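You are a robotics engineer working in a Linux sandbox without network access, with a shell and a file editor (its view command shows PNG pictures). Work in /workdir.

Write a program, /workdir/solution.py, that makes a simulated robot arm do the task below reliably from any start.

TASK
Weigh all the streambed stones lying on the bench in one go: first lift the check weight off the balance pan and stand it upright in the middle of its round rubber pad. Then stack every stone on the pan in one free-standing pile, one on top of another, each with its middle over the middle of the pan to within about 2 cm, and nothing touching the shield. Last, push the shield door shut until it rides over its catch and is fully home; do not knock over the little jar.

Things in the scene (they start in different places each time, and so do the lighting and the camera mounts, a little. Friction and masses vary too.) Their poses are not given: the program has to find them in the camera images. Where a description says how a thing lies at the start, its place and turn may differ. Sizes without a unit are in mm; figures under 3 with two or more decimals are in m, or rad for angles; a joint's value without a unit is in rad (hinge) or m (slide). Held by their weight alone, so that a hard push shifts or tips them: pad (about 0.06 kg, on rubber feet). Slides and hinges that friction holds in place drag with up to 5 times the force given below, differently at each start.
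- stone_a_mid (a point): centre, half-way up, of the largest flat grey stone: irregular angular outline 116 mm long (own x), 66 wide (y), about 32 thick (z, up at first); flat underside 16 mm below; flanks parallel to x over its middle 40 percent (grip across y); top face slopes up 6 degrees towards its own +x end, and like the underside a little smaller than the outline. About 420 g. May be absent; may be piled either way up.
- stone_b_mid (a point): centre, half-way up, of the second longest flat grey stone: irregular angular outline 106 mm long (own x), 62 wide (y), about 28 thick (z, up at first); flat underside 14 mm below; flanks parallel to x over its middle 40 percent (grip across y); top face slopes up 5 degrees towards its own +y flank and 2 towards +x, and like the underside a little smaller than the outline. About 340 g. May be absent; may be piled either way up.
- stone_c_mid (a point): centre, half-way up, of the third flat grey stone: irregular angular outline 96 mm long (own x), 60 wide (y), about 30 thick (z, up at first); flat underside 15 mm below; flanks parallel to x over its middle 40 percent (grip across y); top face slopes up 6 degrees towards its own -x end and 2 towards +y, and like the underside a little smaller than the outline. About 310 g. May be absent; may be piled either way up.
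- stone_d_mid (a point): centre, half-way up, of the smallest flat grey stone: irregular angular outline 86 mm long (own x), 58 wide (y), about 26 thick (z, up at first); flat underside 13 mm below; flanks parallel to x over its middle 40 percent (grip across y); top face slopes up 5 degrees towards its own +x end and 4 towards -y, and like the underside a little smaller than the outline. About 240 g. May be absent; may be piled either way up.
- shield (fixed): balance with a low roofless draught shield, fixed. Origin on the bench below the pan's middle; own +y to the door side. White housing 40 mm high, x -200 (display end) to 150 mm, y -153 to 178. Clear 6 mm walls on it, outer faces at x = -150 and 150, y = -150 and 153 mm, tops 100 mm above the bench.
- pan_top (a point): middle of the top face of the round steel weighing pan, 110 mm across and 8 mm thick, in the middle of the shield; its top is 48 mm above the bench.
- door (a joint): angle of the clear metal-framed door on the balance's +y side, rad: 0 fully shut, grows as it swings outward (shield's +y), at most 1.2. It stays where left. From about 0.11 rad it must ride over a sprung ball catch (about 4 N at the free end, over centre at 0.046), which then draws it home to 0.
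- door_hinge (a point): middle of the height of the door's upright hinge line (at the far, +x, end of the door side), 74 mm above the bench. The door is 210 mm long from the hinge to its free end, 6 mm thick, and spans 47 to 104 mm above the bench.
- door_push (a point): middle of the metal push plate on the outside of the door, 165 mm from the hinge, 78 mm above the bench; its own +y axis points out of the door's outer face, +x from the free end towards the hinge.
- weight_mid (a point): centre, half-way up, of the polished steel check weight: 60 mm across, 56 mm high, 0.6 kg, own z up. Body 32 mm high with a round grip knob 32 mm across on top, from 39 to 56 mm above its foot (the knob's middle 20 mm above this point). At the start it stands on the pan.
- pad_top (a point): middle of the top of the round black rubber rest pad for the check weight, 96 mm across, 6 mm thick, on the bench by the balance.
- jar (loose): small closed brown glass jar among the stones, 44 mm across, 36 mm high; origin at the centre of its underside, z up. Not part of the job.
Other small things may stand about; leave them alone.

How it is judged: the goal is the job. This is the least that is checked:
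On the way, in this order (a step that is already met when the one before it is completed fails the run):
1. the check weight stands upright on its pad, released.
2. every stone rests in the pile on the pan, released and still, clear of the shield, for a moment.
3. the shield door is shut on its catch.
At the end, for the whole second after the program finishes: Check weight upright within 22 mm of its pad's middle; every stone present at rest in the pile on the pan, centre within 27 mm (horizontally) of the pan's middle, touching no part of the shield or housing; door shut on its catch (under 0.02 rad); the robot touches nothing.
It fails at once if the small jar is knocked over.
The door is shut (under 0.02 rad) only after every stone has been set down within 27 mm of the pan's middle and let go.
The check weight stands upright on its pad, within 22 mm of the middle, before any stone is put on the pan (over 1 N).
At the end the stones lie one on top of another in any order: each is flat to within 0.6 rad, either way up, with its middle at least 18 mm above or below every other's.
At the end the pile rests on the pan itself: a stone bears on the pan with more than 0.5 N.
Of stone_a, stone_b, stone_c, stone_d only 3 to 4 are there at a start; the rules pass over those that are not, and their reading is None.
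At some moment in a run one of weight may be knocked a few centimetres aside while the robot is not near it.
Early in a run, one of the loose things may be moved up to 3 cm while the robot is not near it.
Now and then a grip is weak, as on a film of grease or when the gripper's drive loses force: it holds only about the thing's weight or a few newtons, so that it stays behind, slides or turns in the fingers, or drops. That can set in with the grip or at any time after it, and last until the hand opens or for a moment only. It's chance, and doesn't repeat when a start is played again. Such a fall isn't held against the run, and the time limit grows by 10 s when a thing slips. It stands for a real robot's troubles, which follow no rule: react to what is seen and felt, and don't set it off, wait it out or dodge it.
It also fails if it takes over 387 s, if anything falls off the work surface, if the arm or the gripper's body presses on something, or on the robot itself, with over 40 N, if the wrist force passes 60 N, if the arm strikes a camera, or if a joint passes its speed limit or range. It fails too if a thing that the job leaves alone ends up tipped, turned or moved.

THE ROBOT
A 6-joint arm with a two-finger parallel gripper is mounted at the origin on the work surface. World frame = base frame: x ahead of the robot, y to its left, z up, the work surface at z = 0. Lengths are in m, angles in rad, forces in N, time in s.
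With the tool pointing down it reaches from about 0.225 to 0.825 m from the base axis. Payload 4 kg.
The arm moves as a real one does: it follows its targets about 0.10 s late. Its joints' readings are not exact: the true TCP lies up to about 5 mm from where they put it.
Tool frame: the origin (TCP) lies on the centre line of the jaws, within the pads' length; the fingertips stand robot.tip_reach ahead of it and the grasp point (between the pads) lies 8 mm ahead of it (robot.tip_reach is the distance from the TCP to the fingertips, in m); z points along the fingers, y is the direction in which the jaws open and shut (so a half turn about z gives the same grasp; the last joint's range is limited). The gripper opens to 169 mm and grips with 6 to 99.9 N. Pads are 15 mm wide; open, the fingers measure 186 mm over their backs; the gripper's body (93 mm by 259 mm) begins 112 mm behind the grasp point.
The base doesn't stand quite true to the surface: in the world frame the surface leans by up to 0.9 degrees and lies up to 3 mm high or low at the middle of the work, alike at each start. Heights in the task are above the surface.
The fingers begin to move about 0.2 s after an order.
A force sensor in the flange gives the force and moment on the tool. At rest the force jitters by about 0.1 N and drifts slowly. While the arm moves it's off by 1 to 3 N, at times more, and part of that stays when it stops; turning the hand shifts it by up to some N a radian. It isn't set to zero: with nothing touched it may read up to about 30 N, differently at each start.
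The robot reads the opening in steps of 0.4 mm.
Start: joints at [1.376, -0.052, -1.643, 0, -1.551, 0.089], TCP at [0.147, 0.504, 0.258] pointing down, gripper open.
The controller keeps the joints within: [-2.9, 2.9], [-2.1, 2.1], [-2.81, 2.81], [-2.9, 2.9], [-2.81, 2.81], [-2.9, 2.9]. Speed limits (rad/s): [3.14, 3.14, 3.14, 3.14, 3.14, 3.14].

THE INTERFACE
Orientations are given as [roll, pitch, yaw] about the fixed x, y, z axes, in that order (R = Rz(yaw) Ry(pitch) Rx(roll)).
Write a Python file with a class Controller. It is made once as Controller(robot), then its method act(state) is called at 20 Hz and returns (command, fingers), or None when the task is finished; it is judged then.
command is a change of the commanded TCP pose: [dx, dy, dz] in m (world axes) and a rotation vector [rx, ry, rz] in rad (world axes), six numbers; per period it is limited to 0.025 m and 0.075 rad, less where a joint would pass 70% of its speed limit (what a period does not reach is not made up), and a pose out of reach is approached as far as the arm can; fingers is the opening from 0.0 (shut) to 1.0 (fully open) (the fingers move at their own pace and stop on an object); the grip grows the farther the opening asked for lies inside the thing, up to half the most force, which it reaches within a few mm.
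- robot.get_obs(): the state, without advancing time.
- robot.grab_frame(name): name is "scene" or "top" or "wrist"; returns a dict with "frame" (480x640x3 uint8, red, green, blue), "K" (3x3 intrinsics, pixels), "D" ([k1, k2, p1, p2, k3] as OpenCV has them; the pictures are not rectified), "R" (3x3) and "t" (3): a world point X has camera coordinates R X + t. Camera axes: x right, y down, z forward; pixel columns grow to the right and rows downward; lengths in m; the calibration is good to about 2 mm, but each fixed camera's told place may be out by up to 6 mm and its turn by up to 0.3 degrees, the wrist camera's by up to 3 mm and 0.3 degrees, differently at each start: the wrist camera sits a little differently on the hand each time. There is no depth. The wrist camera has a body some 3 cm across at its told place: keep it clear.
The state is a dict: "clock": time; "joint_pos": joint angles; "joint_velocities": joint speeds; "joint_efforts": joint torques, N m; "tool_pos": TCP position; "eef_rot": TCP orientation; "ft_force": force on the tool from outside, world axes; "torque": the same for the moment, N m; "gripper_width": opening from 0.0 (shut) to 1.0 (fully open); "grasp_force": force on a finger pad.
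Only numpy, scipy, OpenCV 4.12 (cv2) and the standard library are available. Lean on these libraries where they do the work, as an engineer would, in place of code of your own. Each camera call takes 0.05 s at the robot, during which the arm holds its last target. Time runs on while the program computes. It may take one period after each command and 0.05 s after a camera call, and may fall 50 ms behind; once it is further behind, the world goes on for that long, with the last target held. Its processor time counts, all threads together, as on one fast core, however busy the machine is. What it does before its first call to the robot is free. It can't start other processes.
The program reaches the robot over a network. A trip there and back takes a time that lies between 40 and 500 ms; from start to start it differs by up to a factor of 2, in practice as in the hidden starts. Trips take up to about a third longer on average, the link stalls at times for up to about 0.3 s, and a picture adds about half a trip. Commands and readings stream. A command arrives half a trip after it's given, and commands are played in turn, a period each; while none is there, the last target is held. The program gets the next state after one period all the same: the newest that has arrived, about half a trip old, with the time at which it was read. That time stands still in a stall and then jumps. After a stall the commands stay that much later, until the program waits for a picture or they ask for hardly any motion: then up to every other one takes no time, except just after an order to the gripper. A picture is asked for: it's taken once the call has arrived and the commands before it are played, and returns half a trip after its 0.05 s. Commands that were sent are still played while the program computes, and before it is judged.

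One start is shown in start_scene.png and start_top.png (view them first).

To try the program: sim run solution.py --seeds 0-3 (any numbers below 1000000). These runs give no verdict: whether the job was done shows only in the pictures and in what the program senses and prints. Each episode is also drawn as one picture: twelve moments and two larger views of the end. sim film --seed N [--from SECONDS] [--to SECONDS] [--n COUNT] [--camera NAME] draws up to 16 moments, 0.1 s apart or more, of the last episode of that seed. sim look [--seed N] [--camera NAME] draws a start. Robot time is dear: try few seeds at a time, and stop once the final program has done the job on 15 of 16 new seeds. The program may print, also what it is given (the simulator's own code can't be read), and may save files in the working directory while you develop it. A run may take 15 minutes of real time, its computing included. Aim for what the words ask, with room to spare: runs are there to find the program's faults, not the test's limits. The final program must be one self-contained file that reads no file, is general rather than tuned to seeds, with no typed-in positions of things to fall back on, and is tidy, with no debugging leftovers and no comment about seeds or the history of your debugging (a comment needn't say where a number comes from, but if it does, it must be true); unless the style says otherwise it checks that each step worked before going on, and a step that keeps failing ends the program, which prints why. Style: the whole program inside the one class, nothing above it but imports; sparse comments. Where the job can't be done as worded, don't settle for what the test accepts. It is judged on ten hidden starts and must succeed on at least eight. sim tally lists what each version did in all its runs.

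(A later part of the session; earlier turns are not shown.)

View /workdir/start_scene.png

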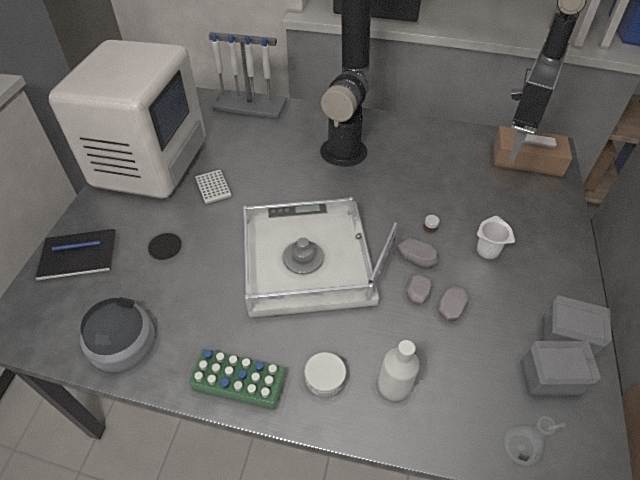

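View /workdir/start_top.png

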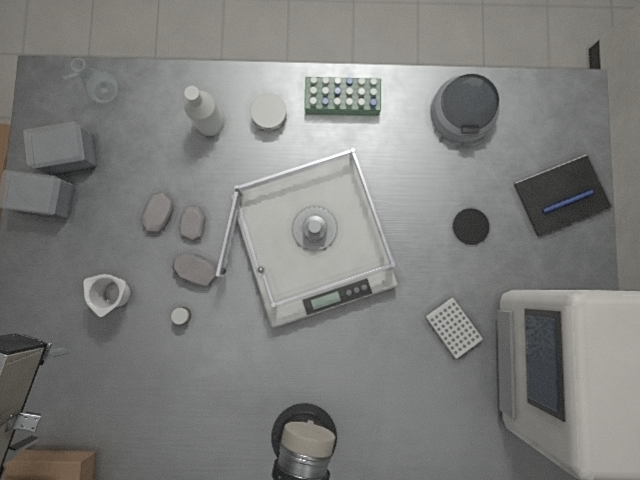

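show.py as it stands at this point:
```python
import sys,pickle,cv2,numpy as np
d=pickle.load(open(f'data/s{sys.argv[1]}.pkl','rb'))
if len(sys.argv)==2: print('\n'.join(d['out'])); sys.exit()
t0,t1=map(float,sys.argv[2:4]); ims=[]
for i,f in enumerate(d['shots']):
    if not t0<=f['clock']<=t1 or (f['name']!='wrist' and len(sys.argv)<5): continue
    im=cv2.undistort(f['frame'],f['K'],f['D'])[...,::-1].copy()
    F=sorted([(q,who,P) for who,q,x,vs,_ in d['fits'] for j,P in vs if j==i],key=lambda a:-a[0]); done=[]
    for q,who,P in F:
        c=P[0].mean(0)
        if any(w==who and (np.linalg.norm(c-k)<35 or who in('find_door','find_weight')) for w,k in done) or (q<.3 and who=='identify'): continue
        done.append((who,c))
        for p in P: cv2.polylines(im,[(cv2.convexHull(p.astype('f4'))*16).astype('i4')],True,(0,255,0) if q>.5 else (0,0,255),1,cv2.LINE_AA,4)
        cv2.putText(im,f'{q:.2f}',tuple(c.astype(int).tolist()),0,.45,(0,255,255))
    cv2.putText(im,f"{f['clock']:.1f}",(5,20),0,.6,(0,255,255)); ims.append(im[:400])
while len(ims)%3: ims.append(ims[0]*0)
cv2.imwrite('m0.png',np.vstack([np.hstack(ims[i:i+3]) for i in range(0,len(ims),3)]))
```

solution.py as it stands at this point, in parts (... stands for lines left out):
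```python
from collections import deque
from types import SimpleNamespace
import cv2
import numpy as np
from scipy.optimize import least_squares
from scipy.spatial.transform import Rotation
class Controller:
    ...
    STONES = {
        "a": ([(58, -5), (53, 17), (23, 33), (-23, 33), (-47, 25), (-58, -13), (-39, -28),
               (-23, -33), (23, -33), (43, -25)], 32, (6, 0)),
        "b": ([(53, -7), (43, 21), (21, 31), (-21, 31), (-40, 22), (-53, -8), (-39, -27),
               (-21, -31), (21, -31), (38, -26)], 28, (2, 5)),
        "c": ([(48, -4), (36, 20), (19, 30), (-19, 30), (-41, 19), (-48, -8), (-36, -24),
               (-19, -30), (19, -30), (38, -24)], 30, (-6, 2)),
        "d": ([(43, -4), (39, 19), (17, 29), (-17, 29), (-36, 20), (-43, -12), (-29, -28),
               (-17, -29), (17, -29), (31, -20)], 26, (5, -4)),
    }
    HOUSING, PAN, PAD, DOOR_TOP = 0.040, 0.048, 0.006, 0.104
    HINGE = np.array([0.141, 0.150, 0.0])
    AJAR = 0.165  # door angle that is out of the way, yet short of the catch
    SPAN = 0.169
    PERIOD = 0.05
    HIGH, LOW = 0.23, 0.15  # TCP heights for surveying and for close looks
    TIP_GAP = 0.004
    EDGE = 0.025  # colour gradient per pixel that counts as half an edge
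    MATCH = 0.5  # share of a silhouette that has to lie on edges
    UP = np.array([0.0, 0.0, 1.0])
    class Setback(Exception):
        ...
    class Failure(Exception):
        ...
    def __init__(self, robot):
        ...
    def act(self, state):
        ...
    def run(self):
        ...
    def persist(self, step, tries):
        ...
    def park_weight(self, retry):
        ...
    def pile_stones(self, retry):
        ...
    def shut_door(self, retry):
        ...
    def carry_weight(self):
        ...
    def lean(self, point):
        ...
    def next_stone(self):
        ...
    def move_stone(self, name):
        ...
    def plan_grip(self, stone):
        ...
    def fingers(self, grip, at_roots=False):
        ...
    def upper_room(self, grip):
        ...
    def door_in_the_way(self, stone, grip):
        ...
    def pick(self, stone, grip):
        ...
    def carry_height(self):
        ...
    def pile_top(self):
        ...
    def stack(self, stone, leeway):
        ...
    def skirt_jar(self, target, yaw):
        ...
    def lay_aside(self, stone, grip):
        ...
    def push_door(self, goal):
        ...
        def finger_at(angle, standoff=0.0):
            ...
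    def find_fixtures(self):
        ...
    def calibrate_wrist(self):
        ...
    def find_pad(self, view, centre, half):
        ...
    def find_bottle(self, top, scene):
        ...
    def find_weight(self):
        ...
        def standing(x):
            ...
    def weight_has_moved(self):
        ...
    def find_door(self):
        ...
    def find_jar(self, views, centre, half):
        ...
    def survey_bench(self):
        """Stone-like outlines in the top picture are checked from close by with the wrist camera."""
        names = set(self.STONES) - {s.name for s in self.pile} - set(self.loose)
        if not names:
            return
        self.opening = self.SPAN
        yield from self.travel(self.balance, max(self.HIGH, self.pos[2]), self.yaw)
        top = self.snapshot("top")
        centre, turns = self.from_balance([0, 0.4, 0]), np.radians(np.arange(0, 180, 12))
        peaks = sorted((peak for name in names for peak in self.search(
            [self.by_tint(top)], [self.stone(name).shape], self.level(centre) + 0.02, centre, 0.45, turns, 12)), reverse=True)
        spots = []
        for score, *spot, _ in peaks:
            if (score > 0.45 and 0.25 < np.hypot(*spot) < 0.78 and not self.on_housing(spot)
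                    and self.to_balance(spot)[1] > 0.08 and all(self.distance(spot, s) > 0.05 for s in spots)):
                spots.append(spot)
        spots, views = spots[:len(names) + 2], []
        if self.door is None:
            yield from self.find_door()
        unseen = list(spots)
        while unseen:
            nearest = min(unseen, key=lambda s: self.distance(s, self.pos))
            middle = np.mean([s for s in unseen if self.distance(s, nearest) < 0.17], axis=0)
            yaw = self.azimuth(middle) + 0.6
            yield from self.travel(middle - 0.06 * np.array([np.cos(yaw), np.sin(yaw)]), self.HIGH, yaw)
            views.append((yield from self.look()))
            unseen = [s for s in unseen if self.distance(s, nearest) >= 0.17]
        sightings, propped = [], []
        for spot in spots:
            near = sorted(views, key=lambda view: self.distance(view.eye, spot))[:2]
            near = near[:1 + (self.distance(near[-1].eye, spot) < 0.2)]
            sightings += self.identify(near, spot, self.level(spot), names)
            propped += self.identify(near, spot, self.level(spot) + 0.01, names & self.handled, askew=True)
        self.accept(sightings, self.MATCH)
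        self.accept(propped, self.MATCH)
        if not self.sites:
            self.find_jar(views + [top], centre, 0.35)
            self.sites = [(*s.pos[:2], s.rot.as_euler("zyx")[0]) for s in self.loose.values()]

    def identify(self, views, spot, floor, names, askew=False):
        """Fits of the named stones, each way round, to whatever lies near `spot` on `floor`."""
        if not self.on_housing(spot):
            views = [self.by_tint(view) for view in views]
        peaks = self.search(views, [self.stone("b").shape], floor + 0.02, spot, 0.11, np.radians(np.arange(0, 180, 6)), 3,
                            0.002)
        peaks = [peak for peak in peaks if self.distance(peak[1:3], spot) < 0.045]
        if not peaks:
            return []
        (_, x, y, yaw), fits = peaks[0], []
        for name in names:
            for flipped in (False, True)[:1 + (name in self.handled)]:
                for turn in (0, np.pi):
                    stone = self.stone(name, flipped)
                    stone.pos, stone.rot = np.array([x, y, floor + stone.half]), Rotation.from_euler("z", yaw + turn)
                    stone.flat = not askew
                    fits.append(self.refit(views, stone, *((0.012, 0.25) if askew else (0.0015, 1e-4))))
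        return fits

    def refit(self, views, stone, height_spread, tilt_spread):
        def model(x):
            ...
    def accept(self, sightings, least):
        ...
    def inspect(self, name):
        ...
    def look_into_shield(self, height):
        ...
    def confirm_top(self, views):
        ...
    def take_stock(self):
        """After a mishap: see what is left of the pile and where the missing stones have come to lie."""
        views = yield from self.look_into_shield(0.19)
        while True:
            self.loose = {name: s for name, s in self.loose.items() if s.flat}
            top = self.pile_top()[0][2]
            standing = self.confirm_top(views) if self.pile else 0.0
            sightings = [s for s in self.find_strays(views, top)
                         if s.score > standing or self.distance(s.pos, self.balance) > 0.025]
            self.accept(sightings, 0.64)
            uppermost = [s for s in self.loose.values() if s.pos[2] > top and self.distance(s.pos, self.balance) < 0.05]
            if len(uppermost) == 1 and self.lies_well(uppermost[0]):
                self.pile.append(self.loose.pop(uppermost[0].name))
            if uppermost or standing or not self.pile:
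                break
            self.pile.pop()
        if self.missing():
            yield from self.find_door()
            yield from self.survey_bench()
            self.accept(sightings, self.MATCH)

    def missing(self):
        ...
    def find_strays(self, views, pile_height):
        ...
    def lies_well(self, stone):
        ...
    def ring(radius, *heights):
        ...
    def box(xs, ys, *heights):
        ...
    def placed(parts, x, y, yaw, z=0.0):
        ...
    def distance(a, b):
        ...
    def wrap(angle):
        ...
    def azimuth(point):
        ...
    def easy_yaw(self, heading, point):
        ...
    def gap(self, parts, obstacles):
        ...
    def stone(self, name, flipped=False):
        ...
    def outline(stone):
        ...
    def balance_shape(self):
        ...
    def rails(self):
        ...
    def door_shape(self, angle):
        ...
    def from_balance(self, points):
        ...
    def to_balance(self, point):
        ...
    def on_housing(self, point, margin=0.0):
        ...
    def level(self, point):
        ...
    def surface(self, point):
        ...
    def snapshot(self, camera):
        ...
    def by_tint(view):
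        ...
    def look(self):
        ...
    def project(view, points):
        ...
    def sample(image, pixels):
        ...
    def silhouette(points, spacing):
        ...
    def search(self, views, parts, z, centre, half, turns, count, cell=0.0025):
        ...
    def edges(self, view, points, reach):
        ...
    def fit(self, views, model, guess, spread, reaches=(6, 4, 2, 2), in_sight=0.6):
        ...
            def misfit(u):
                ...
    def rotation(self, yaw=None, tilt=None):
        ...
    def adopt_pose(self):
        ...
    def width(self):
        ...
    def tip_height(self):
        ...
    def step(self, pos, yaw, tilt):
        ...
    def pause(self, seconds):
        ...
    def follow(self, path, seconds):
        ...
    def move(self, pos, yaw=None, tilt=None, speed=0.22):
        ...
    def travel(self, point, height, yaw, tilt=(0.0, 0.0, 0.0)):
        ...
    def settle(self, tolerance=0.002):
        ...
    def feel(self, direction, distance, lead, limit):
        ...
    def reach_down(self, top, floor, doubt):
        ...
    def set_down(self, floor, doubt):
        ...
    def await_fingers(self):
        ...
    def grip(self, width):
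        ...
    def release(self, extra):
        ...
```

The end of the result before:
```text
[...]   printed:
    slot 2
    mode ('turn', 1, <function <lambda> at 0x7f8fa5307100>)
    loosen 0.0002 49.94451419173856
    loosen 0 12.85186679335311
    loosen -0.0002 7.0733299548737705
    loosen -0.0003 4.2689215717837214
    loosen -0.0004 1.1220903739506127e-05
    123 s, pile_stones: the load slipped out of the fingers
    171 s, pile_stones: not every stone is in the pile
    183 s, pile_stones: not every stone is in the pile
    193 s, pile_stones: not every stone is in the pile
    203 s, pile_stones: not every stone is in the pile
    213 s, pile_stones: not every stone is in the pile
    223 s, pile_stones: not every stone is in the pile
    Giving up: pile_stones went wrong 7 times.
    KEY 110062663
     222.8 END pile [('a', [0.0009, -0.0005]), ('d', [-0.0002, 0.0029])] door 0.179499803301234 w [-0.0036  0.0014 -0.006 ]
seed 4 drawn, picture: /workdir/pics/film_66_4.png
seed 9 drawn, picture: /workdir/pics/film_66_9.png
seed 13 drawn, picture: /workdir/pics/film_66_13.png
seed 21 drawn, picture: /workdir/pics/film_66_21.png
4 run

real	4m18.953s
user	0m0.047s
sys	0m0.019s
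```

```bash
cd /workdir; for a in "21 95 185" "4 136 200" "9 26 62"; do set -- $a; echo == $1; python3 show.py $1 | awk -v a=$2 -v b=$3 '$1>a && $1<b' | cut -c1-140; done; python3 show.py 21 115 140 top
```

View /workdir/m0.png

```text
== 21
 100.5 set_down touch-floor 1.9 
 102.2 release  
 105.0 confirm_top [-0.0001 -0.0008 -0.0017 -0.      0.      0.009 ] 0.73
 108.6 weight_has_moved False 
 109.1   id 1 [0.4563 0.5455 0.0131] ['c+0.00:0.83', 'b-3.13:0.54', 'c+3.11:0.51']
 109.1   id 1 [0.5068 0.414  0.0135] ['d-1.68:0.85', 'd+1.44:0.53']
 116.9 reach_down touch-floor -2.5 
 118.8 grip (np.float64(0.06), 0.0596, 49.9) 
 120.3 pick ('c', 0.012, False) 
 129.6 confirm_top [ 0.001   0.0003 -0.0005 -0.     -0.      0.0103] 0.8
 129.6   id 2 [ 0.4714 -0.1082  0.0877] ['c-2.12:0.50', 'c+1.10:0.48', 'c+0.99:0.44']
 129.6   id 2 [ 0.5491 -0.1164  0.0853] ['c+1.48:0.23', 'c-1.70:0.22', 'c+1.53:0.22']
 129.6   id 2 [ 0.5491 -0.0613  0.0914] ['c+1.35:0.22', 'c-1.77:0.20', 'c-1.86:0.18']
 129.6   id 2 [ 0.4742 -0.1093  0.1053] ['c+1.02:0.53', 'c-2.11:0.47', 'c+0.96:0.46']
 129.6   id 2 [ 0.5473 -0.0581  0.1144] ['c-1.82:0.22', 'c-1.76:0.21', 'c+1.33:0.20']
 134.8 find_door 0.17952774029745233 [0.62, 0.51, 0.5, 0.45, 0.44, 0.44]
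 140.0   id 1 [0.5056 0.4099 0.0049] ['c-1.68:0.60', 'c+1.46:0.59', 'c-1.69:0.51']
 140.0   id 1 [ 0.5062  0.4092 -0.0017] ['c-1.69:0.76', 'c-1.70:0.74', 'c+1.47:0.73']
 140.0 survey_bench ['d'] 
 140.0 take_stock (['a'], {'d': array([0.5068, 0.414 , 0.0135])}) 
 141.8 weight_has_moved False 
 142.2   id 1 [0.5054 0.4119 0.0119] ['d-1.69:0.81', 'c-1.67:0.61', 'c+1.49:0.56']
 149.0 reach_down touch-floor 0.2 
 150.9 grip (np.float64(0.058), 0.0574, 49.9) 
 152.4 pick ('d', 0.012, False) 
 164.9 set_down touch-floor 0.1 
 166.7 release  
 169.9 confirm_top [ 0.0003  0.0015 -0.0002  0.     -0.     -0.007 ] 0.62
 171.5 survey_bench [] 
 174.6 confirm_top [ 0.     -0.0001  0.0001  0.      0.     -0.0135] 0.65
 174.6   id 2 [ 0.4627 -0.1165  0.0895] ['c-1.36:0.60', 'c+1.74:0.58', 'c+1.72:0.56']
 174.6   id 2 [ 0.5798 -0.2434  0.0556] ['c+1.38:0.34', 'c-1.73:0.33', 'c+1.39:0.30']
 174.6   id 2 [ 0.6104 -0.0625  0.0526] ['c-1.63:0.36', 'c-1.43:0.31', 'c+1.48:0.23']
 174.6   id 2 [ 0.464  -0.1233  0.1246] ['c+1.31:0.41', 'c-1.86:0.40', 'c+1.21:0.39']
 174.6   id 2 [ 0.5066 -0.21    0.1397] ['c-1.64:0.17', 'c+1.46:0.17', 'c+1.41:0.17']
 174.6   id 2 [ 0.5327 -0.0961  0.1332] ['c+1.45:0.23', 'c-1.66:0.23', 'c+1.49:0.22']
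 181.6 find_door 0.17970970986220622 [0.63, 0.52, 0.5, 0.46, 0.44, 0.43]
 183.3 survey_bench [] 
 183.3 take_stock (['a', 'd'], {}) 
 183.3 survey_bench [] 
== 4
 142.1 confirm_top [-0.      0.0023  0.0047 -0.     -0.     -0.0499] 0.72
 142.1   id 2 [ 0.5491 -0.0239  0.0735] ['b+3.12:0.54', 'b-0.14:0.52', 'b+0.02:0.45']
 142.1   id 2 [ 0.4335 -0.0624  0.0604] ['b-1.32:0.33', 'b+1.84:0.29', 'b-1.42:0.28']
 142.1   id 2 [ 0.4245 -0.0058  0.0825] ['b-1.43:0.36', 'b+1.69:0.34', 'b+1.64:0.34']
 142.1   id 2 [ 0.5412 -0.0083  0.1067] ['b-0.12:0.49', 'b+3.01:0.46', 'b-0.18:0.40']
 142.1   id 2 [ 0.4384 -0.0316  0.1026] ['b+1.75:0.32', 'b-1.44:0.29', 'b-1.43:0.29']
 142.1   id 2 [0.4327 0.0583 0.1136] ['b+1.60:0.35', 'b-1.50:0.34', 'b+1.70:0.34']
 147.5 find_door 0.6905372956096483 [0.58, 0.55, 0.38, 0.36, 0.36, 0.36]
 154.3   id 1 [0.4651 0.5408 0.0025] ['b-1.27:0.45', 'b+1.85:0.40', 'b-1.20:0.35']
 154.3   id 1 [ 0.4672  0.5345 -0.0093] ['b-1.31:0.78', 'b-1.28:0.75', 'b+1.81:0.71']
 154.3   id 1 [0.4044 0.2597 0.0036] ['b-2.89:0.68', 'b-2.87:0.58', 'b+0.22:0.54']
 154.3   id 1 [0.403  0.2601 0.0002] ['b+0.30:0.88', 'b-2.87:0.86', 'b+0.25:0.69']
 154.3   id 1 [0.496  0.2674 0.0131] ['b-1.09:0.74', 'b+2.08:0.62', 'b+2.09:0.52']
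 154.3   id 1 [0.4947 0.2661 0.0282] ['b+2.08:0.89', 'b-1.07:0.85', 'b-1.06:0.63']
 154.3 survey_bench ['b', 'c', 'd'] 
 154.3 take_stock (['a'], {'c': array([0.4158, 0.2556, 0.0129]), 'd': array([0.4668, 0.5349, 0.0106]), 'b': array([0.496 , 0.2674, 0.0131])}
 157.7 weight_has_moved False 
 158.2   id 1 [0.406  0.2607 0.0101] ['c+0.26:0.83', 'c-2.90:0.52']
 158.2   id 1 [0.4963 0.267  0.0131] ['b-1.10:0.72', 'b+2.06:0.51', 'b+2.09:0.50']
 158.2 find_jar [0.3045 0.3102 0.    ] [0.88, 0.43, 0.37, 0.37]
 166.3 reach_down touch-floor 0.2 
 168.2 grip (np.float64(0.06), 0.0596, 49.9) 
 169.7 pick ('c', 0.012, False) 
 181.3 set_down touch-floor 1.2 
 183.1 release  
 186.6 confirm_top [-0.0019  0.0012  0.0003  0.     -0.      0.0139] 0.64
 193.0 weight_has_moved False 
 193.6   id 1 [0.4958 0.2679 0.0131] ['b-1.10:0.71', 'b+2.05:0.60', 'b+2.06:0.54']
== 9
  29.3 find_weight (array([ 0.5418, -0.3056, -0.0034]), array([ 0.5719, -0.4152,  0.0026])) 
  40.0 grip (0.032, 0.0309, 50.0) 
  47.4 set_down touch-floor 1.7 
  49.2 release  
  51.4 find_weight (array([ 0.5707, -0.4151,  0.0026]), array([ 0.5712, -0.4146,  0.0026])) 
  59.9 find_door 0.4532649000706036 [0.67, 0.63, 0.63, 0.34, 0.34, 0.34]
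```

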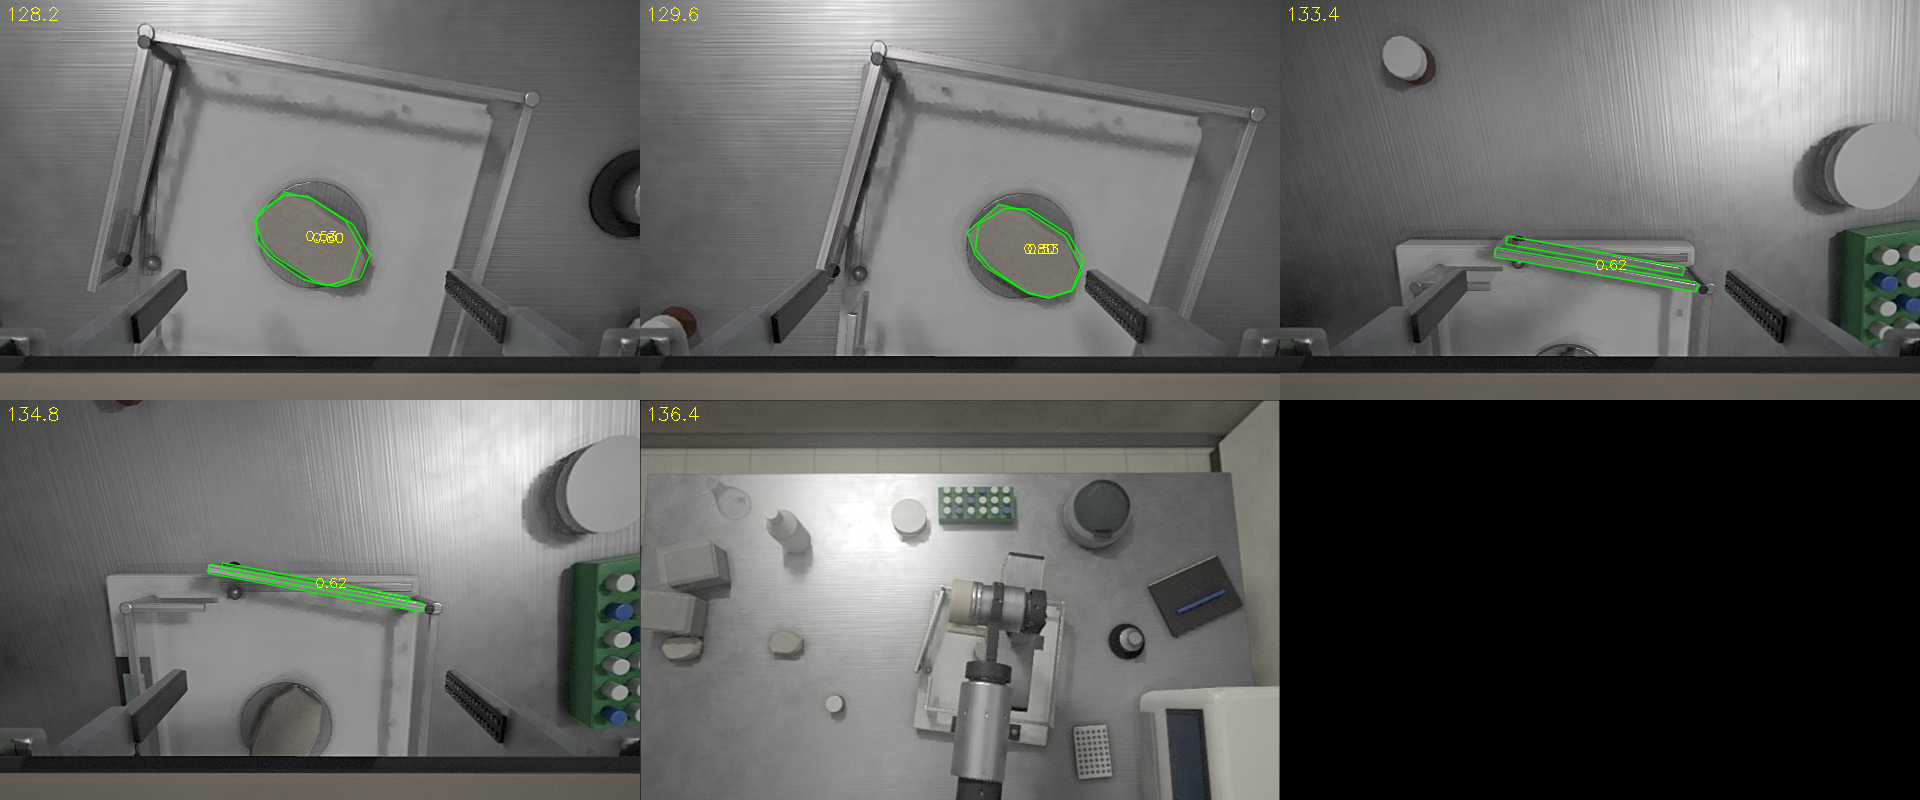

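```bash
cd /workdir; python3 - <<'E'
s=open('/workdir/solution.py').read()
def R(a,b):
    global s
    assert s.count(a)==1,(s.count(a),a); s=s.replace(a,b)
R("""(0.0015, 1e-4))))
        return fits""","""(0.0015, 1e-4))))
        return [fit for fit in fits if self.outline(fit)[:, 2].min() > floor - 0.011]""")
R("""        if self.missing():
            yield from self.find_door()
""","""        if self.missing():
            self.loose = {name: s for name, s in self.loose.items() if not s.flat}
            yield from self.find_door()
""")
R("0.25 < np.hypot(*spot) < 0.78","0.25 < np.hypot(*spot) < 0.78 + 0.04 * lost")
R("self.to_balance(spot)[1] > 0.08","self.to_balance(spot)[1] > 0.08 - 0.11 * lost")
R("        spots = []\n","        spots, lost = [], bool(self.missing())\n")
R("self.accept(propped, self.MATCH)","self.accept(propped, 0.62)")
open('/workdir/solution.py','w').write(s)
E
sed -n 1,560p solution.py
```

```text
from collections import deque
from types import SimpleNamespace

import cv2
import numpy as np
from scipy.optimize import least_squares
from scipy.spatial.transform import Rotation


class Controller:
    """Moves the check weight to its pad, piles the stones on the pan and shuts the shield door.

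    Things are found by fitting their silhouettes to image edges; heights are found by touch.
    Steps are generators that yield one command a period.
    """

    # Outline (mm, own frame), thickness (mm), rise of the top face towards +x and +y (degrees).
    STONES = {
        "a": ([(58, -5), (53, 17), (23, 33), (-23, 33), (-47, 25), (-58, -13), (-39, -28),
               (-23, -33), (23, -33), (43, -25)], 32, (6, 0)),
        "b": ([(53, -7), (43, 21), (21, 31), (-21, 31), (-40, 22), (-53, -8), (-39, -27),
               (-21, -31), (21, -31), (38, -26)], 28, (2, 5)),
        "c": ([(48, -4), (36, 20), (19, 30), (-19, 30), (-41, 19), (-48, -8), (-36, -24),
               (-19, -30), (19, -30), (38, -24)], 30, (-6, 2)),
        "d": ([(43, -4), (39, 19), (17, 29), (-17, 29), (-36, 20), (-43, -12), (-29, -28),
               (-17, -29), (17, -29), (31, -20)], 26, (5, -4)),
    }
    HOUSING, PAN, PAD, DOOR_TOP = 0.040, 0.048, 0.006, 0.104
    HINGE = np.array([0.141, 0.150, 0.0])
    AJAR = 0.165  # door angle that is out of the way, yet short of the catch
    SPAN = 0.169
    PERIOD = 0.05
    HIGH, LOW = 0.23, 0.15  # TCP heights for surveying and for close looks
    TIP_GAP = 0.004
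    EDGE = 0.025  # colour gradient per pixel that counts as half an edge
    MATCH = 0.5  # share of a silhouette that has to lie on edges
    UP = np.array([0.0, 0.0, 1.0])

    class Setback(Exception):
        """A step went wrong; it may be tried again after a fresh look."""

    class Failure(Exception):
        """The job can't be finished."""

    def __init__(self, robot):
        cv2.setNumThreads(1)
        self.robot = robot
        self.state = None
        self.forces = deque(maxlen=4)
        self.pos, self.yaw, self.tilt = np.zeros(3), 0.0, np.zeros(3)
        self.opening = self.SPAN
        self.held_width = None
        self.camera_shift = {name: np.zeros(3) for name in ("top", "scene", "wrist")}
        self.bench_points = []
        self.balance = self.door = self.jar = self.bottle = None
        self.pad = self.pad_start = self.weight = self.weight_from_top = None
        self.names, self.handled = set(), set()
        self.loose, self.pile, self.sites = {}, [], []
        self.job = self.run()

    def act(self, state):
        self.state = state
        self.forces.append(np.array(state["ft_force"]))
        try:
            return next(self.job), self.opening / self.SPAN
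        except StopIteration:
            print("Done.")
        except (self.Failure, self.Setback) as why:
            print(f"Giving up: {why}.")
        return None

    # ------------------------------------------------------------------ the job

    def run(self):
        self.adopt_pose()
        yield from self.find_fixtures()
        yield from self.persist(self.park_weight, 5)
        yield from self.survey_bench()
        yield from self.persist(self.pile_stones, 7)
        yield from self.persist(self.shut_door, 3)
        if self.weight_has_moved():
            yield from self.persist(self.park_weight, 3)

    def persist(self, step, tries):
        for attempt in range(tries):
            try:
                return (yield from step(retry=attempt > 0))
            except self.Setback as why:
                print(f"{self.state['clock']:.0f} s, {step.__name__}: {why}")
                if self.held_width:
                    raise
                yield from self.move([*self.pos[:2], max(self.pos[2], self.LOW)], speed=0.1)
        raise self.Failure(f"{step.__name__} went wrong {tries} times")

    def park_weight(self, retry):
        for _ in range(4):
            yield from self.find_weight()
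            if self.distance(self.weight, self.pad) < 0.009:
                yield from self.travel(self.balance, self.HIGH, 0.0)
                return
            yield from self.carry_weight()
        raise self.Failure("the check weight won't stay in the middle of its pad")

    def pile_stones(self, retry):
        if retry:
            yield from self.take_stock()
        for _ in range(14):
            if not self.loose:
                yield from self.survey_bench()
            if not self.loose:
                break
            name = self.next_stone()
            yield from self.travel(self.loose[name].pos, self.LOW, self.plan_grip(self.loose[name]).yaw)
            if self.weight_has_moved():
                yield from self.persist(self.park_weight, 3)
            else:
                yield from self.move_stone(name)
        if self.loose or len(self.pile) < max(len(self.names), 3):
            raise self.Setback("not every stone is in the pile")

    def shut_door(self, retry):
        if retry or self.door is None:
            yield from self.find_door()
        if self.door > 0.012:
            yield from self.push_door(0.0)
        if self.door > 0.015:
            raise self.Setback(f"the door is still {self.door:.3f} rad open")

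    # ------------------------------------------------------------------ the weight

    def carry_weight(self):
        """Take it by the body where there is room, else by the knob, and stand it on the pad."""
        lean = max(self.lean(self.weight), self.lean(self.pad))
        tilt, ahead = np.array([0, lean, 0]), np.array([0.01 * lean, 0, 0])
        by_body = self.distance(self.weight, self.balance) < 0.05 and lean < 0.2
        width, rise = (0.060, 0.0) if by_body else (0.032, 0.036)
        floor = self.surface(self.weight)
        self.opening = width + 0.014
        yield from self.travel(self.weight + ahead, self.LOW, 0.0, tilt)
        if by_body:
            yield from self.reach_down(floor + 0.036, floor, 0.008)
            if self.distance(self.weight, self.balance) < 0.03 and len(self.bench_points) == 1:
                # The pan felt against the pan seen tells how high the wrist camera really sits.
                error = self.tip_height() - 0.008 * lean - floor
                self.camera_shift["wrist"][2] -= error
                self.bench_points[0][2] += error
        else:
            yield from self.await_fingers()
            yield from self.move([*self.pos[:2], floor + 0.065 + self.robot.tip_reach], speed=0.13)
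            if (yield from self.feel(-self.UP, self.tip_height() - floor - rise, 0.002, 4.0)):
                if self.tip_height() > floor + rise + 0.009:
                    raise self.Setback("a finger came down on the knob")
        yield from self.grip(width)
        self.weight, self.weight_from_top = None, self.pad
        rise += self.TIP_GAP
        near = self.distance(self.pos, self.pad) < 0.12 and not self.on_housing(self.pos)
        clear = self.level(self.pad) + (0.022 if near else self.DOOR_TOP + 0.025)
        yield from self.move([*self.pos[:2], clear + rise + self.robot.tip_reach], speed=0.1)
        yield from self.move([*(self.pad + ahead)[:2], self.pos[2]], speed=0.15)
        floor = self.level(self.pad) + self.PAD + rise
        yield from self.move([*self.pos[:2], min(self.pos[2], floor + 0.035 + self.robot.tip_reach)], speed=0.12)
        yield from self.set_down(floor, 0.006)
        yield from self.release(0.011)

    def lean(self, point):
        """Outward lean that keeps the hand's body no nearer the base than where the pad first lay.

        Tall equipment stands behind the pad, and a knock can send weight and pad towards it.
        """
        if self.on_housing(point):
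            return 0.0
        reach = np.sqrt(max(0.78 ** 2 - point[1] ** 2, 0)) - point[0]
        return float(np.clip(min((self.pad_start[0] + 0.015 - point[0]) / 0.112, reach / 0.4), 0, 0.5))

    # ------------------------------------------------------------------ the stones

    def next_stone(self):
        """Strays in the shield from the top down, then the largest stone with room for the fingers."""
        strays = [s for s in self.loose.values() if self.on_housing(s.pos)]
        if strays:
            return max(strays, key=lambda s: s.pos[2]).name
        grips = {name: self.plan_grip(self.loose[name]) for name in sorted(self.loose)}
        return max(grips, key=lambda name: (not grips[name].by_ends, min(grips[name].room, 0.007)))

    def move_stone(self, name):
        stone = yield from self.inspect(name)
        grip = self.plan_grip(stone)
        in_shield = self.on_housing(stone.pos)
        if not in_shield and self.door_in_the_way(stone, grip):
            yield from self.push_door(self.AJAR)
            if not stone.flat:
                yield from self.take_stock()
            return
        if grip.room < -0.002:
            raise self.Setback(f"no room for the fingers at stone {stone.name}")
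        leeway = 0.015 if stone.name in self.handled else 0.009
        yield from self.pick(stone, grip)
        if stone.flat and not grip.by_ends and (yield from self.stack(stone, leeway)):
            return
        yield from self.lay_aside(stone, grip)
        if in_shield:
            yield from self.take_stock()

    def plan_grip(self, stone):
        """The grip with the most room: across the flanks or, where they are hemmed in, by the ends."""
        others = [s for s in [*self.loose.values(), *self.pile]
                  if s.name != stone.name and s.pos[2] > stone.pos[2] - 0.015]
        obstacles = [self.outline(s) for s in others]
        if self.jar is not None:
            obstacles.append(self.jar + self.ring(0.024, 0))
        if self.on_housing(stone.pos):
            obstacles += [self.from_balance(wall) for wall in self.rails()]
        else:
            obstacles.append(self.from_balance(self.balance_shape()[0]))
        axis = stone.rot.apply([1, 0, 0])
        grips = []
        for by_ends, shifts in ((False, (0, -0.006, 0.006)), (True, (0,))):
            heading = np.arctan2(axis[1], axis[0]) + by_ends * np.pi / 2
            width = np.ptp(stone.shape[:, 0 if by_ends else 1])
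            for shift in shifts:
                for margin in (0.012, 0.008, 0.005):
                    grip = SimpleNamespace(pos=stone.pos + shift * axis, yaw=self.easy_yaw(heading, stone.pos),
                                           width=width, opening=width + 2 * margin, by_ends=by_ends)
                    grip.room = min(margin, self.gap(self.fingers(grip), obstacles), self.upper_room(grip))
                    grips.append((grip.room - 0.3 * abs(shift) - 0.011 * by_ends, grip))
        return max(grips, key=lambda option: option[0])[1]

    def fingers(self, grip, at_roots=False):
        half = grip.opening / 2
        wide, thick = (0.02, 0.014) if at_roots else (0.009, 0.0085)
        pair = [self.box((-wide, wide), (side * half, side * (half + thick)), 0) for side in (-1, 1)]
        return self.placed(pair, *grip.pos[:2], grip.yaw)

    def upper_room(self, grip):
        """Room for the hand's body beside tall things, and for the fingers' roots beside the ajar door."""
        body = self.placed([self.box((-0.047, 0.047), (-0.13, 0.13), 0)], *grip.pos[:2], grip.yaw)
        tall = [self.outline(s) for s in self.pile if s.pos[2] + s.half > grip.pos[2] + 0.095]
        if self.bottle is not None:
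            tall.append(self.bottle + self.ring(0.036, 0))
        door = self.door_shape([self.door if self.on_housing(grip.pos) else min(self.door, self.AJAR)])
        return min(self.gap(body, tall), self.gap(self.fingers(grip, at_roots=True), door) + 0.006)

    def door_in_the_way(self, stone, grip):
        swept = [self.outline(stone), *self.fingers(grip, at_roots=True)]
        return self.door > self.AJAR + 0.05 and self.gap(swept, self.door_shape([self.door])) < 0.012

    def pick(self, stone, grip):
        self.opening = grip.opening
        yield from self.move([*grip.pos[:2], self.pos[2]], grip.yaw)
        floor = self.level(stone.pos) if stone.flat else stone.pos[2] - stone.half
        rails = self.door_shape([self.door]) + [self.from_balance(rail) for rail in self.rails()]
        near_rails = self.gap(self.fingers(grip), rails) < 0.01
        top = max(floor + 0.043, (self.level(stone.pos) + self.DOOR_TOP + 0.005) * near_rails)
        if stone.flat:
            known = any(self.distance(p, stone.pos) < 0.25 for p in self.bench_points[1:])
            yield from self.reach_down(top, floor, 0.004 if known else 0.007)
            floor = self.tip_height()
            self.bench_points.append([*self.pos[:2], floor])
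            stone.pos[2] = floor + stone.half
        else:
            yield from self.move([*self.pos[:2], top + 0.01 + self.robot.tip_reach], speed=0.12)
            yield from self.feel(-self.UP, self.tip_height() - floor, 0.004, 5.0)
        yield from self.grip(grip.width)
        hand = self.rotation()
        stone.in_hand = hand.inv().apply(stone.pos - self.pos) * [1, 0, 1], hand.inv() * stone.rot
        self.handled.add(stone.name)
        del self.loose[stone.name]
        yield from self.move([*self.pos[:2], self.carry_height()], speed=0.12)

    def carry_height(self):
        tallest = max(self.level(self.balance) + self.DOOR_TOP, self.pile_top()[0][2] + 0.005)
        return tallest + 0.045 + self.robot.tip_reach

    def pile_top(self):
        """The point of the pile's top face over the pan's middle, and that face's normal."""
        point = self.from_balance(self.PAN * self.UP)
        if not self.pile:
            return point, self.UP
        stone = self.pile[-1]
        normal = stone.rot.apply(stone.top_normal)
        point[2] += (stone.pos + stone.rot.apply(stone.half * self.UP) - point) @ normal / normal[2]
        return point, normal

    def stack(self, stone, leeway):
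        """Lay the stone flat on the pile, turned so that its sloping top face ends up as level as it can.

        If it touches more than `leeway` too soon it has slid or turned in the fingers, and is kept in hand.
        """
        point, normal = self.pile_top()
        tilt = np.cross(self.UP, normal)
        offset, turn = stone.in_hand
        yaws = self.azimuth(point) + np.linspace(-2.6, 2.6, 105)
        yaw = min(yaws, key=lambda yaw: 0.002 * abs(yaw - self.yaw) + np.linalg.norm(
            (self.rotation(yaw, tilt) * turn).apply(stone.top_normal)[:2]))
        hand = self.rotation(yaw, tilt)
        target = point + stone.half / normal[2] * self.UP - hand.apply(offset)
        yield from self.skirt_jar(target, yaw)
        yield from self.move([*target[:2], self.pos[2]], yaw, tilt)
        yield from self.move(target + 0.042 * self.UP, speed=0.1)
        yield from self.set_down(target[2] - self.robot.tip_reach, 0.005)
        if self.pos[2] > target[2] + leeway:
            print(f"Stone {stone.name} has shifted in the fingers.")
            return False
        stone.pos, stone.rot = self.pos + hand.apply(offset), hand * turn
        yield from self.release(0.018)
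        self.pile.append(stone)
        if not self.confirm_top((yield from self.look_into_shield(self.LOW))):
            raise self.Setback(f"stone {stone.name} didn't stay on the middle of the pile")
        return True

    def skirt_jar(self, target, yaw):
        """Go round the jar, not over it, while carrying."""
        if self.jar is None:
            return
        path = (target - self.pos)[:2]
        share = (self.jar - self.pos)[:2] @ path / (path @ path)
        aside = (self.pos - self.jar)[:2] + share * path
        if 0.05 < share < 1 and np.linalg.norm(aside) < 0.07:
            via = self.jar[:2] + 0.1 * aside / (np.linalg.norm(aside) + 1e-9)
            yield from self.move([*via, self.pos[2]], self.yaw + share * (yaw - self.yaw))

    def lay_aside(self, stone, grip):
        """Put the held stone down where one lay before, to be gripped afresh."""
        obstacles = [self.outline(s) for s in self.loose.values()]
        obstacles += [self.from_balance(self.balance_shape()[0]), *self.door_shape([self.door])]
        if self.jar is not None:
            obstacles.append(self.jar + self.ring(0.024, 0))
        options = []
        for x, y, heading in self.sites:
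            spot = SimpleNamespace(pos=np.array([x, y, 0]), heading=heading, opening=grip.opening)
            spot.yaw = self.easy_yaw(heading + grip.by_ends * np.pi / 2, spot.pos)
            footprint = self.placed([stone.shape], x, y, heading) + self.fingers(spot)
            options.append((min(self.gap(footprint, obstacles), self.upper_room(spot)), spot))
        spot = max(options, key=lambda option: option[0])[1]
        yield from self.travel(spot.pos, self.carry_height() + 0.01, spot.yaw)
        floor = self.level(spot.pos) + self.TIP_GAP
        yield from self.move([*spot.pos[:2], floor + 0.05 + self.robot.tip_reach], speed=0.1)
        yield from self.set_down(floor, 0.004)
        stone.pos = np.array([*spot.pos[:2], self.level(spot.pos) + stone.half])
        stone.rot, stone.flat = Rotation.from_euler("z", spot.heading), True
        yield from self.release(0.016)
        self.loose[stone.name] = stone

    # ------------------------------------------------------------------ the door

    def push_door(self, goal):
        """Push the plate with the side of the shut fingers until the door stands at `goal`."""
        def finger_at(angle, standoff=0.0):
            local = self.placed([np.array([[-0.165, 0.0125 + standoff, 0]])], *self.HINGE[:2], -angle)[0][0]
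            return self.from_balance(local + (0.067 + self.robot.tip_reach) * self.UP)

        start = self.door + 0.14
        facing = self.easy_yaw(self.balance[2] + np.pi / 2 - start / 2, finger_at(start)) + start / 2
        self.opening = 0.0
        yield from self.travel(finger_at(start), self.LOW, facing - start)
        yield from self.await_fingers()
        yield from self.move(finger_at(start), speed=0.1)
        end = min(max(goal, 0.15), start)
        yield from self.follow(lambda u: (finger_at(start + u * (end - start)), facing - start - u * (end - start),
                                          np.zeros(3)), 0.4 + (start - end) / 0.2)
        if goal == 0:
            stroke = finger_at(0, -0.005) - self.pos
            length = np.linalg.norm(stroke)
            # The catch resists first; only near home does resistance mean the stop.
            yield from self.feel(stroke / length, length - 0.009, 0.007, 25.0)
            yield from self.feel(stroke / length, np.linalg.norm(finger_at(0, -0.005) - self.pos), 0.003, 5.0)
        yield from self.move(finger_at(goal, 0.015), speed=0.04)
        yield from self.find_door()

    # ------------------------------------------------------------------ finding things

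    def find_fixtures(self):
        top, scene = self.snapshot("top"), self.snapshot("scene")
        shape = self.balance_shape()
        reach = (0.5, 0.0), 0.45
        guess = self.search([top], shape, self.HOUSING, *reach, np.radians(np.arange(0, 360, 3)), 1, 0.004)[0]
        self.balance, score = self.fit([top], lambda x: self.placed(shape, *x), guess[1:], [0.02, 0.02, 0.1])
        if score < 0.3:
            raise self.Failure("can't find the balance")
        self.balance[2] = self.wrap(self.balance[2])
        yield from self.calibrate_wrist()
        for name, view in (("top", top), ("scene", scene)):
            seen, _ = self.fit([view], lambda x: self.placed(shape, *x, self.level(self.balance)),
                               self.balance, [0.01, 0.01, 0.01])
            self.camera_shift[name][:2] = (self.balance - seen)[:2]
            view.eye = view.eye + self.camera_shift[name]
        self.pad = self.pad_start = self.weight_from_top = self.find_pad(top, (0.4, 0.0), 0.65)
        self.weight = self.from_balance(self.PAN * self.UP)
        self.find_bottle(top, scene)

    def calibrate_wrist(self):
        """See the balance from opposite sides: the mean places it, the difference the wrist camera."""
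        shape, fits = self.balance_shape() + self.rails(), []
        for yaw in self.azimuth(self.balance) + np.array([np.pi / 2, -np.pi / 2]):
            yield from self.travel(self.balance, self.HIGH, yaw)
            view = yield from self.look()
            x, _ = self.fit([view], lambda x: self.placed(shape[1:4], *x), self.balance, [0.01, 0.01, 0.02], (12, 8, 4))
            x, score = self.fit([view], lambda x: self.placed(shape, *x), [*x, 0], [0.01, 0.01, 0.02, 0.004], (5, 3, 2))
            if score < 0.3:
                raise self.Failure("the wrist camera doesn't confirm the balance")
            x[:2] = self.fit([view], lambda c: self.placed(shape[1:2], *c, *x[2:]), x[:2], [0.003] * 2, (3, 2))[0]
            fits.append(x)
        mean = np.mean(fits, axis=0)
        self.balance = mean[:3]
        self.camera_shift["wrist"] = self.rotation().inv().apply([*(mean - fits[1])[:2], 0])
        self.bench_points.append([*mean[:2], mean[3]])

    def find_pad(self, view, centre, half):
        z = self.level(centre) + self.PAD
        for score, x, y, _ in self.search([view], [self.ring(0.048, 0)], z, centre, half, [0], 5):
            inside, outside = (self.sample(view.colour, self.project(view, self.ring(r, z)[None] + [x, y, 0]))
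                               for r in (0.042, 0.056))
            if score > 0.35 and np.median((outside - inside)[..., 0]) > 0.2:
                found, _ = self.fit([view], lambda c: [self.ring(0.048, z) + [*c, 0]], [x, y], [0.005] * 2, (4, 2))
                return np.array([*found, z])
        raise self.Setback("can't find the pad")

    def find_bottle(self, top, scene):
        """The tall bottle is the one thing near the stones that the hand's body could strike."""
        shape = [self.ring(0.018, 0.196), self.ring(0.036, 0, 0.125)]
        centre = self.from_balance([0.1, 0.5, 0])
        caps = self.search([top], [self.ring(0.018, 0)], 0.192, centre, 0.4, [0], 12, 0.002)
        fits = [self.fit([top, scene], lambda c: self.placed(shape, *c, 0, self.level(c)), cap[1:3], [0.01] * 2, (5, 3, 2))
                for cap in caps if not self.on_housing(cap[1:3], 0.05)]
        found, score = max(fits, key=lambda fit: fit[1], default=(None, 0))
        self.bottle = np.array([*found, 0]) if score > 0.34 else None

    def find_weight(self):
        """Look where the weight was last known or let go, then along its way from the pan to the pad."""
        shape = [self.ring(0.016, 0.056), self.ring(0.030, 0.0, 0.031)]

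        def standing(x):
            return [Rotation.from_rotvec([*x[2:], 0]).apply(p) + [*x[:2], self.surface(x)] for p in shape]

        last = self.pos if self.weight is None else self.weight
        if self.distance(self.pos, last) > 0.15:
            yield from self.travel(self.balance, self.HIGH, 0.0)
        for spot in (last, (self.pad[:2] + self.balance[:2]) / 2, self.pad, self.balance):
            self.opening = self.SPAN
            yield from self.travel(spot, 0.18, 0.0, [0, self.lean(spot), 0])
            view = yield from self.look()
            knobs = [peak[1:3] for floor in (self.PAD, self.PAN) for peak in self.search(
                [view], [self.ring(0.016, 0)], self.level(spot) + floor + 0.056, spot, 0.16, [0], 4, 0.001)]
            # It may be tipped a little on the rim of the pan or the pad.
            for tip, least in ((1e-4, 0.5), (0.07, 0.58)):
                x, score = max((self.fit([view], standing, [*knob, 0, 0], [0.004, 0.004, tip, tip], (4, 2, 2))
                                for knob in knobs), key=lambda fit: fit[1])
                if score > least:
                    self.weight = np.array([*standing(x)[0].mean(0)[:2], self.surface(x)])
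                    if self.distance(self.weight, self.pad) < 0.14 and not self.on_housing(self.weight):
                        self.pad = self.find_pad(view, self.weight, 0.19)
                    return
        raise self.Failure("can't find the check weight standing upright")

    def weight_has_moved(self):
        top = self.snapshot("top")
        z = self.level(self.pad) + self.PAD + 0.03
        score, *seen, _ = self.search([top], [self.ring(0.03, 0)], z, self.pad, 0.17, [0], 1, 0.002)[0]
        moved = self.distance(seen, self.weight_from_top) > 0.012
        self.weight_from_top = seen
        if moved and score > 0.65:
            self.weight = seen
        return moved

    def find_door(self):
        self.opening = self.SPAN
        views = []
        for spot in ((0.03, 0.2, 0), (0.03, 0.12, 0)):
            spot = self.from_balance(spot)
            yield from self.travel(spot, self.HIGH, self.balance[2] + np.pi / 2)
            views.append((yield from self.look()))
        fits = [self.fit(views, self.door_shape, [angle], [0.01], (2, 2)) for angle in np.arange(0, 1.21, 0.02)]
        angle, score = max(fits, key=lambda fit: fit[1])
        if score < 0.35:
            raise self.Setback("can't find the door")
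        self.door = angle[0]

    def find_jar(self, views, centre, half):
        lid, z = [self.ring(0.0195, 0.036)], self.level(centre)
        best = 0.55
        for _, *spot, _ in self.search(views, lid, z + 0.036, centre, half, [0], 4, 0.002):
            fits = [self.fit([view], lambda c: self.placed(lid, *c, 0, z), spot, [0.004] * 2, (4, 2), 1.0)
                    for view in views]
            fits = sorted(fits, key=lambda fit: -fit[1])[:2]
            score = np.mean([fit[1] for fit in fits])
            if score > best and not self.on_housing(spot):
                self.jar, best = np.array([*fits[0][0], 0]), score

    def survey_bench(self):
        """Stone-like outlines in the top picture are checked from close by with the wrist camera."""
        names = set(self.STONES) - {s.name for s in self.pile} - set(self.loose)
        if not names:
            return
        self.opening = self.SPAN
        yield from self.travel(self.balance, max(self.HIGH, self.pos[2]), self.yaw)
        top = self.snapshot("top")
        centre, turns = self.from_balance([0, 0.4, 0]), np.radians(np.arange(0, 180, 12))
        peaks = sorted((peak for name in names for peak in self.search(
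            [self.by_tint(top)], [self.stone(name).shape], self.level(centre) + 0.02, centre, 0.45, turns, 12)), reverse=True)
        spots, lost = [], bool(self.missing())
        for score, *spot, _ in peaks:
            if (score > 0.45 and 0.25 < np.hypot(*spot) < 0.78 + 0.04 * lost and not self.on_housing(spot)
                    and self.to_balance(spot)[1] > 0.08 - 0.11 * lost and all(self.distance(spot, s) > 0.05 for s in spots)):
                spots.append(spot)
        spots, views = spots[:len(names) + 2], []
        if self.door is None:
            yield from self.find_door()
        unseen = list(spots)
        while unseen:
            nearest = min(unseen, key=lambda s: self.distance(s, self.pos))
            middle = np.mean([s for s in unseen if self.distance(s, nearest) < 0.17], axis=0)
            yaw = self.azimuth(middle) + 0.6
            yield from self.travel(middle - 0.06 * np.array([np.cos(yaw), np.sin(yaw)]), self.HIGH, yaw)
            views.append((yield from self.look()))
            unseen = [s for s in unseen if self.distance(s, nearest) >= 0.17]
        sightings, propped = [], []
        for spot in spots:
            near = sorted(views, key=lambda view: self.distance(view.eye, spot))[:2]
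            near = near[:1 + (self.distance(near[-1].eye, spot) < 0.2)]
            sightings += self.identify(near, spot, self.level(spot), names)
            propped += self.identify(near, spot, self.level(spot) + 0.01, names & self.handled, askew=True)
        self.accept(sightings, self.MATCH)
        self.accept(propped, 0.62)
        if not self.sites:
            self.find_jar(views + [top], centre, 0.35)
            self.sites = [(*s.pos[:2], s.rot.as_euler("zyx")[0]) for s in self.loose.values()]

    def identify(self, views, spot, floor, names, askew=False):
        """Fits of the named stones, each way round, to whatever lies near `spot` on `floor`."""
        if not self.on_housing(spot):
            views = [self.by_tint(view) for view in views]
        peaks = self.search(views, [self.stone("b").shape], floor + 0.02, spot, 0.11, np.radians(np.arange(0, 180, 6)), 3,
                            0.002)
        peaks = [peak for peak in peaks if self.distance(peak[1:3], spot) < 0.045]
        if not peaks:
            return []
        (_, x, y, yaw), fits = peaks[0], []
        for name in names:
            for flipped in (False, True)[:1 + (name in self.handled)]:
                for turn in (0, np.pi):
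                    stone = self.stone(name, flipped)
                    stone.pos, stone.rot = np.array([x, y, floor + stone.half]), Rotation.from_euler("z", yaw + turn)
                    stone.flat = not askew
                    fits.append(self.refit(views, stone, *((0.012, 0.25) if askew else (0.0015, 1e-4))))
        return [fit for fit in fits if self.outline(fit)[:, 2].min() > floor - 0.011]

    def refit(self, views, stone, height_spread, tilt_spread):
        def model(x):
            return [stone.pos + x[:3] + (Rotation.from_rotvec(x[3:]) * stone.rot).apply(stone.shape)]

        spread = [0.01, 0.01, height_spread, tilt_spread, tilt_spread, 0.2]
        x, score = self.fit(views, model, np.zeros(6), spread, (10, 6, 3, 2))
        return SimpleNamespace(**{**vars(stone), "pos": stone.pos + x[:3], "score": score,
                                  "rot": Rotation.from_rotvec(x[3:]) * stone.rot})

    def accept(self, sightings, least):
        for stone in sorted(sightings, key=lambda s: -s.score):
            taken = any(np.linalg.norm((stone.pos - s.pos) * [1, 1, 2]) < 0.04 for s in [*self.loose.values(), *self.pile])
            if stone.score > least and stone.name not in self.loose and not taken:
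                self.loose[stone.name] = stone
```

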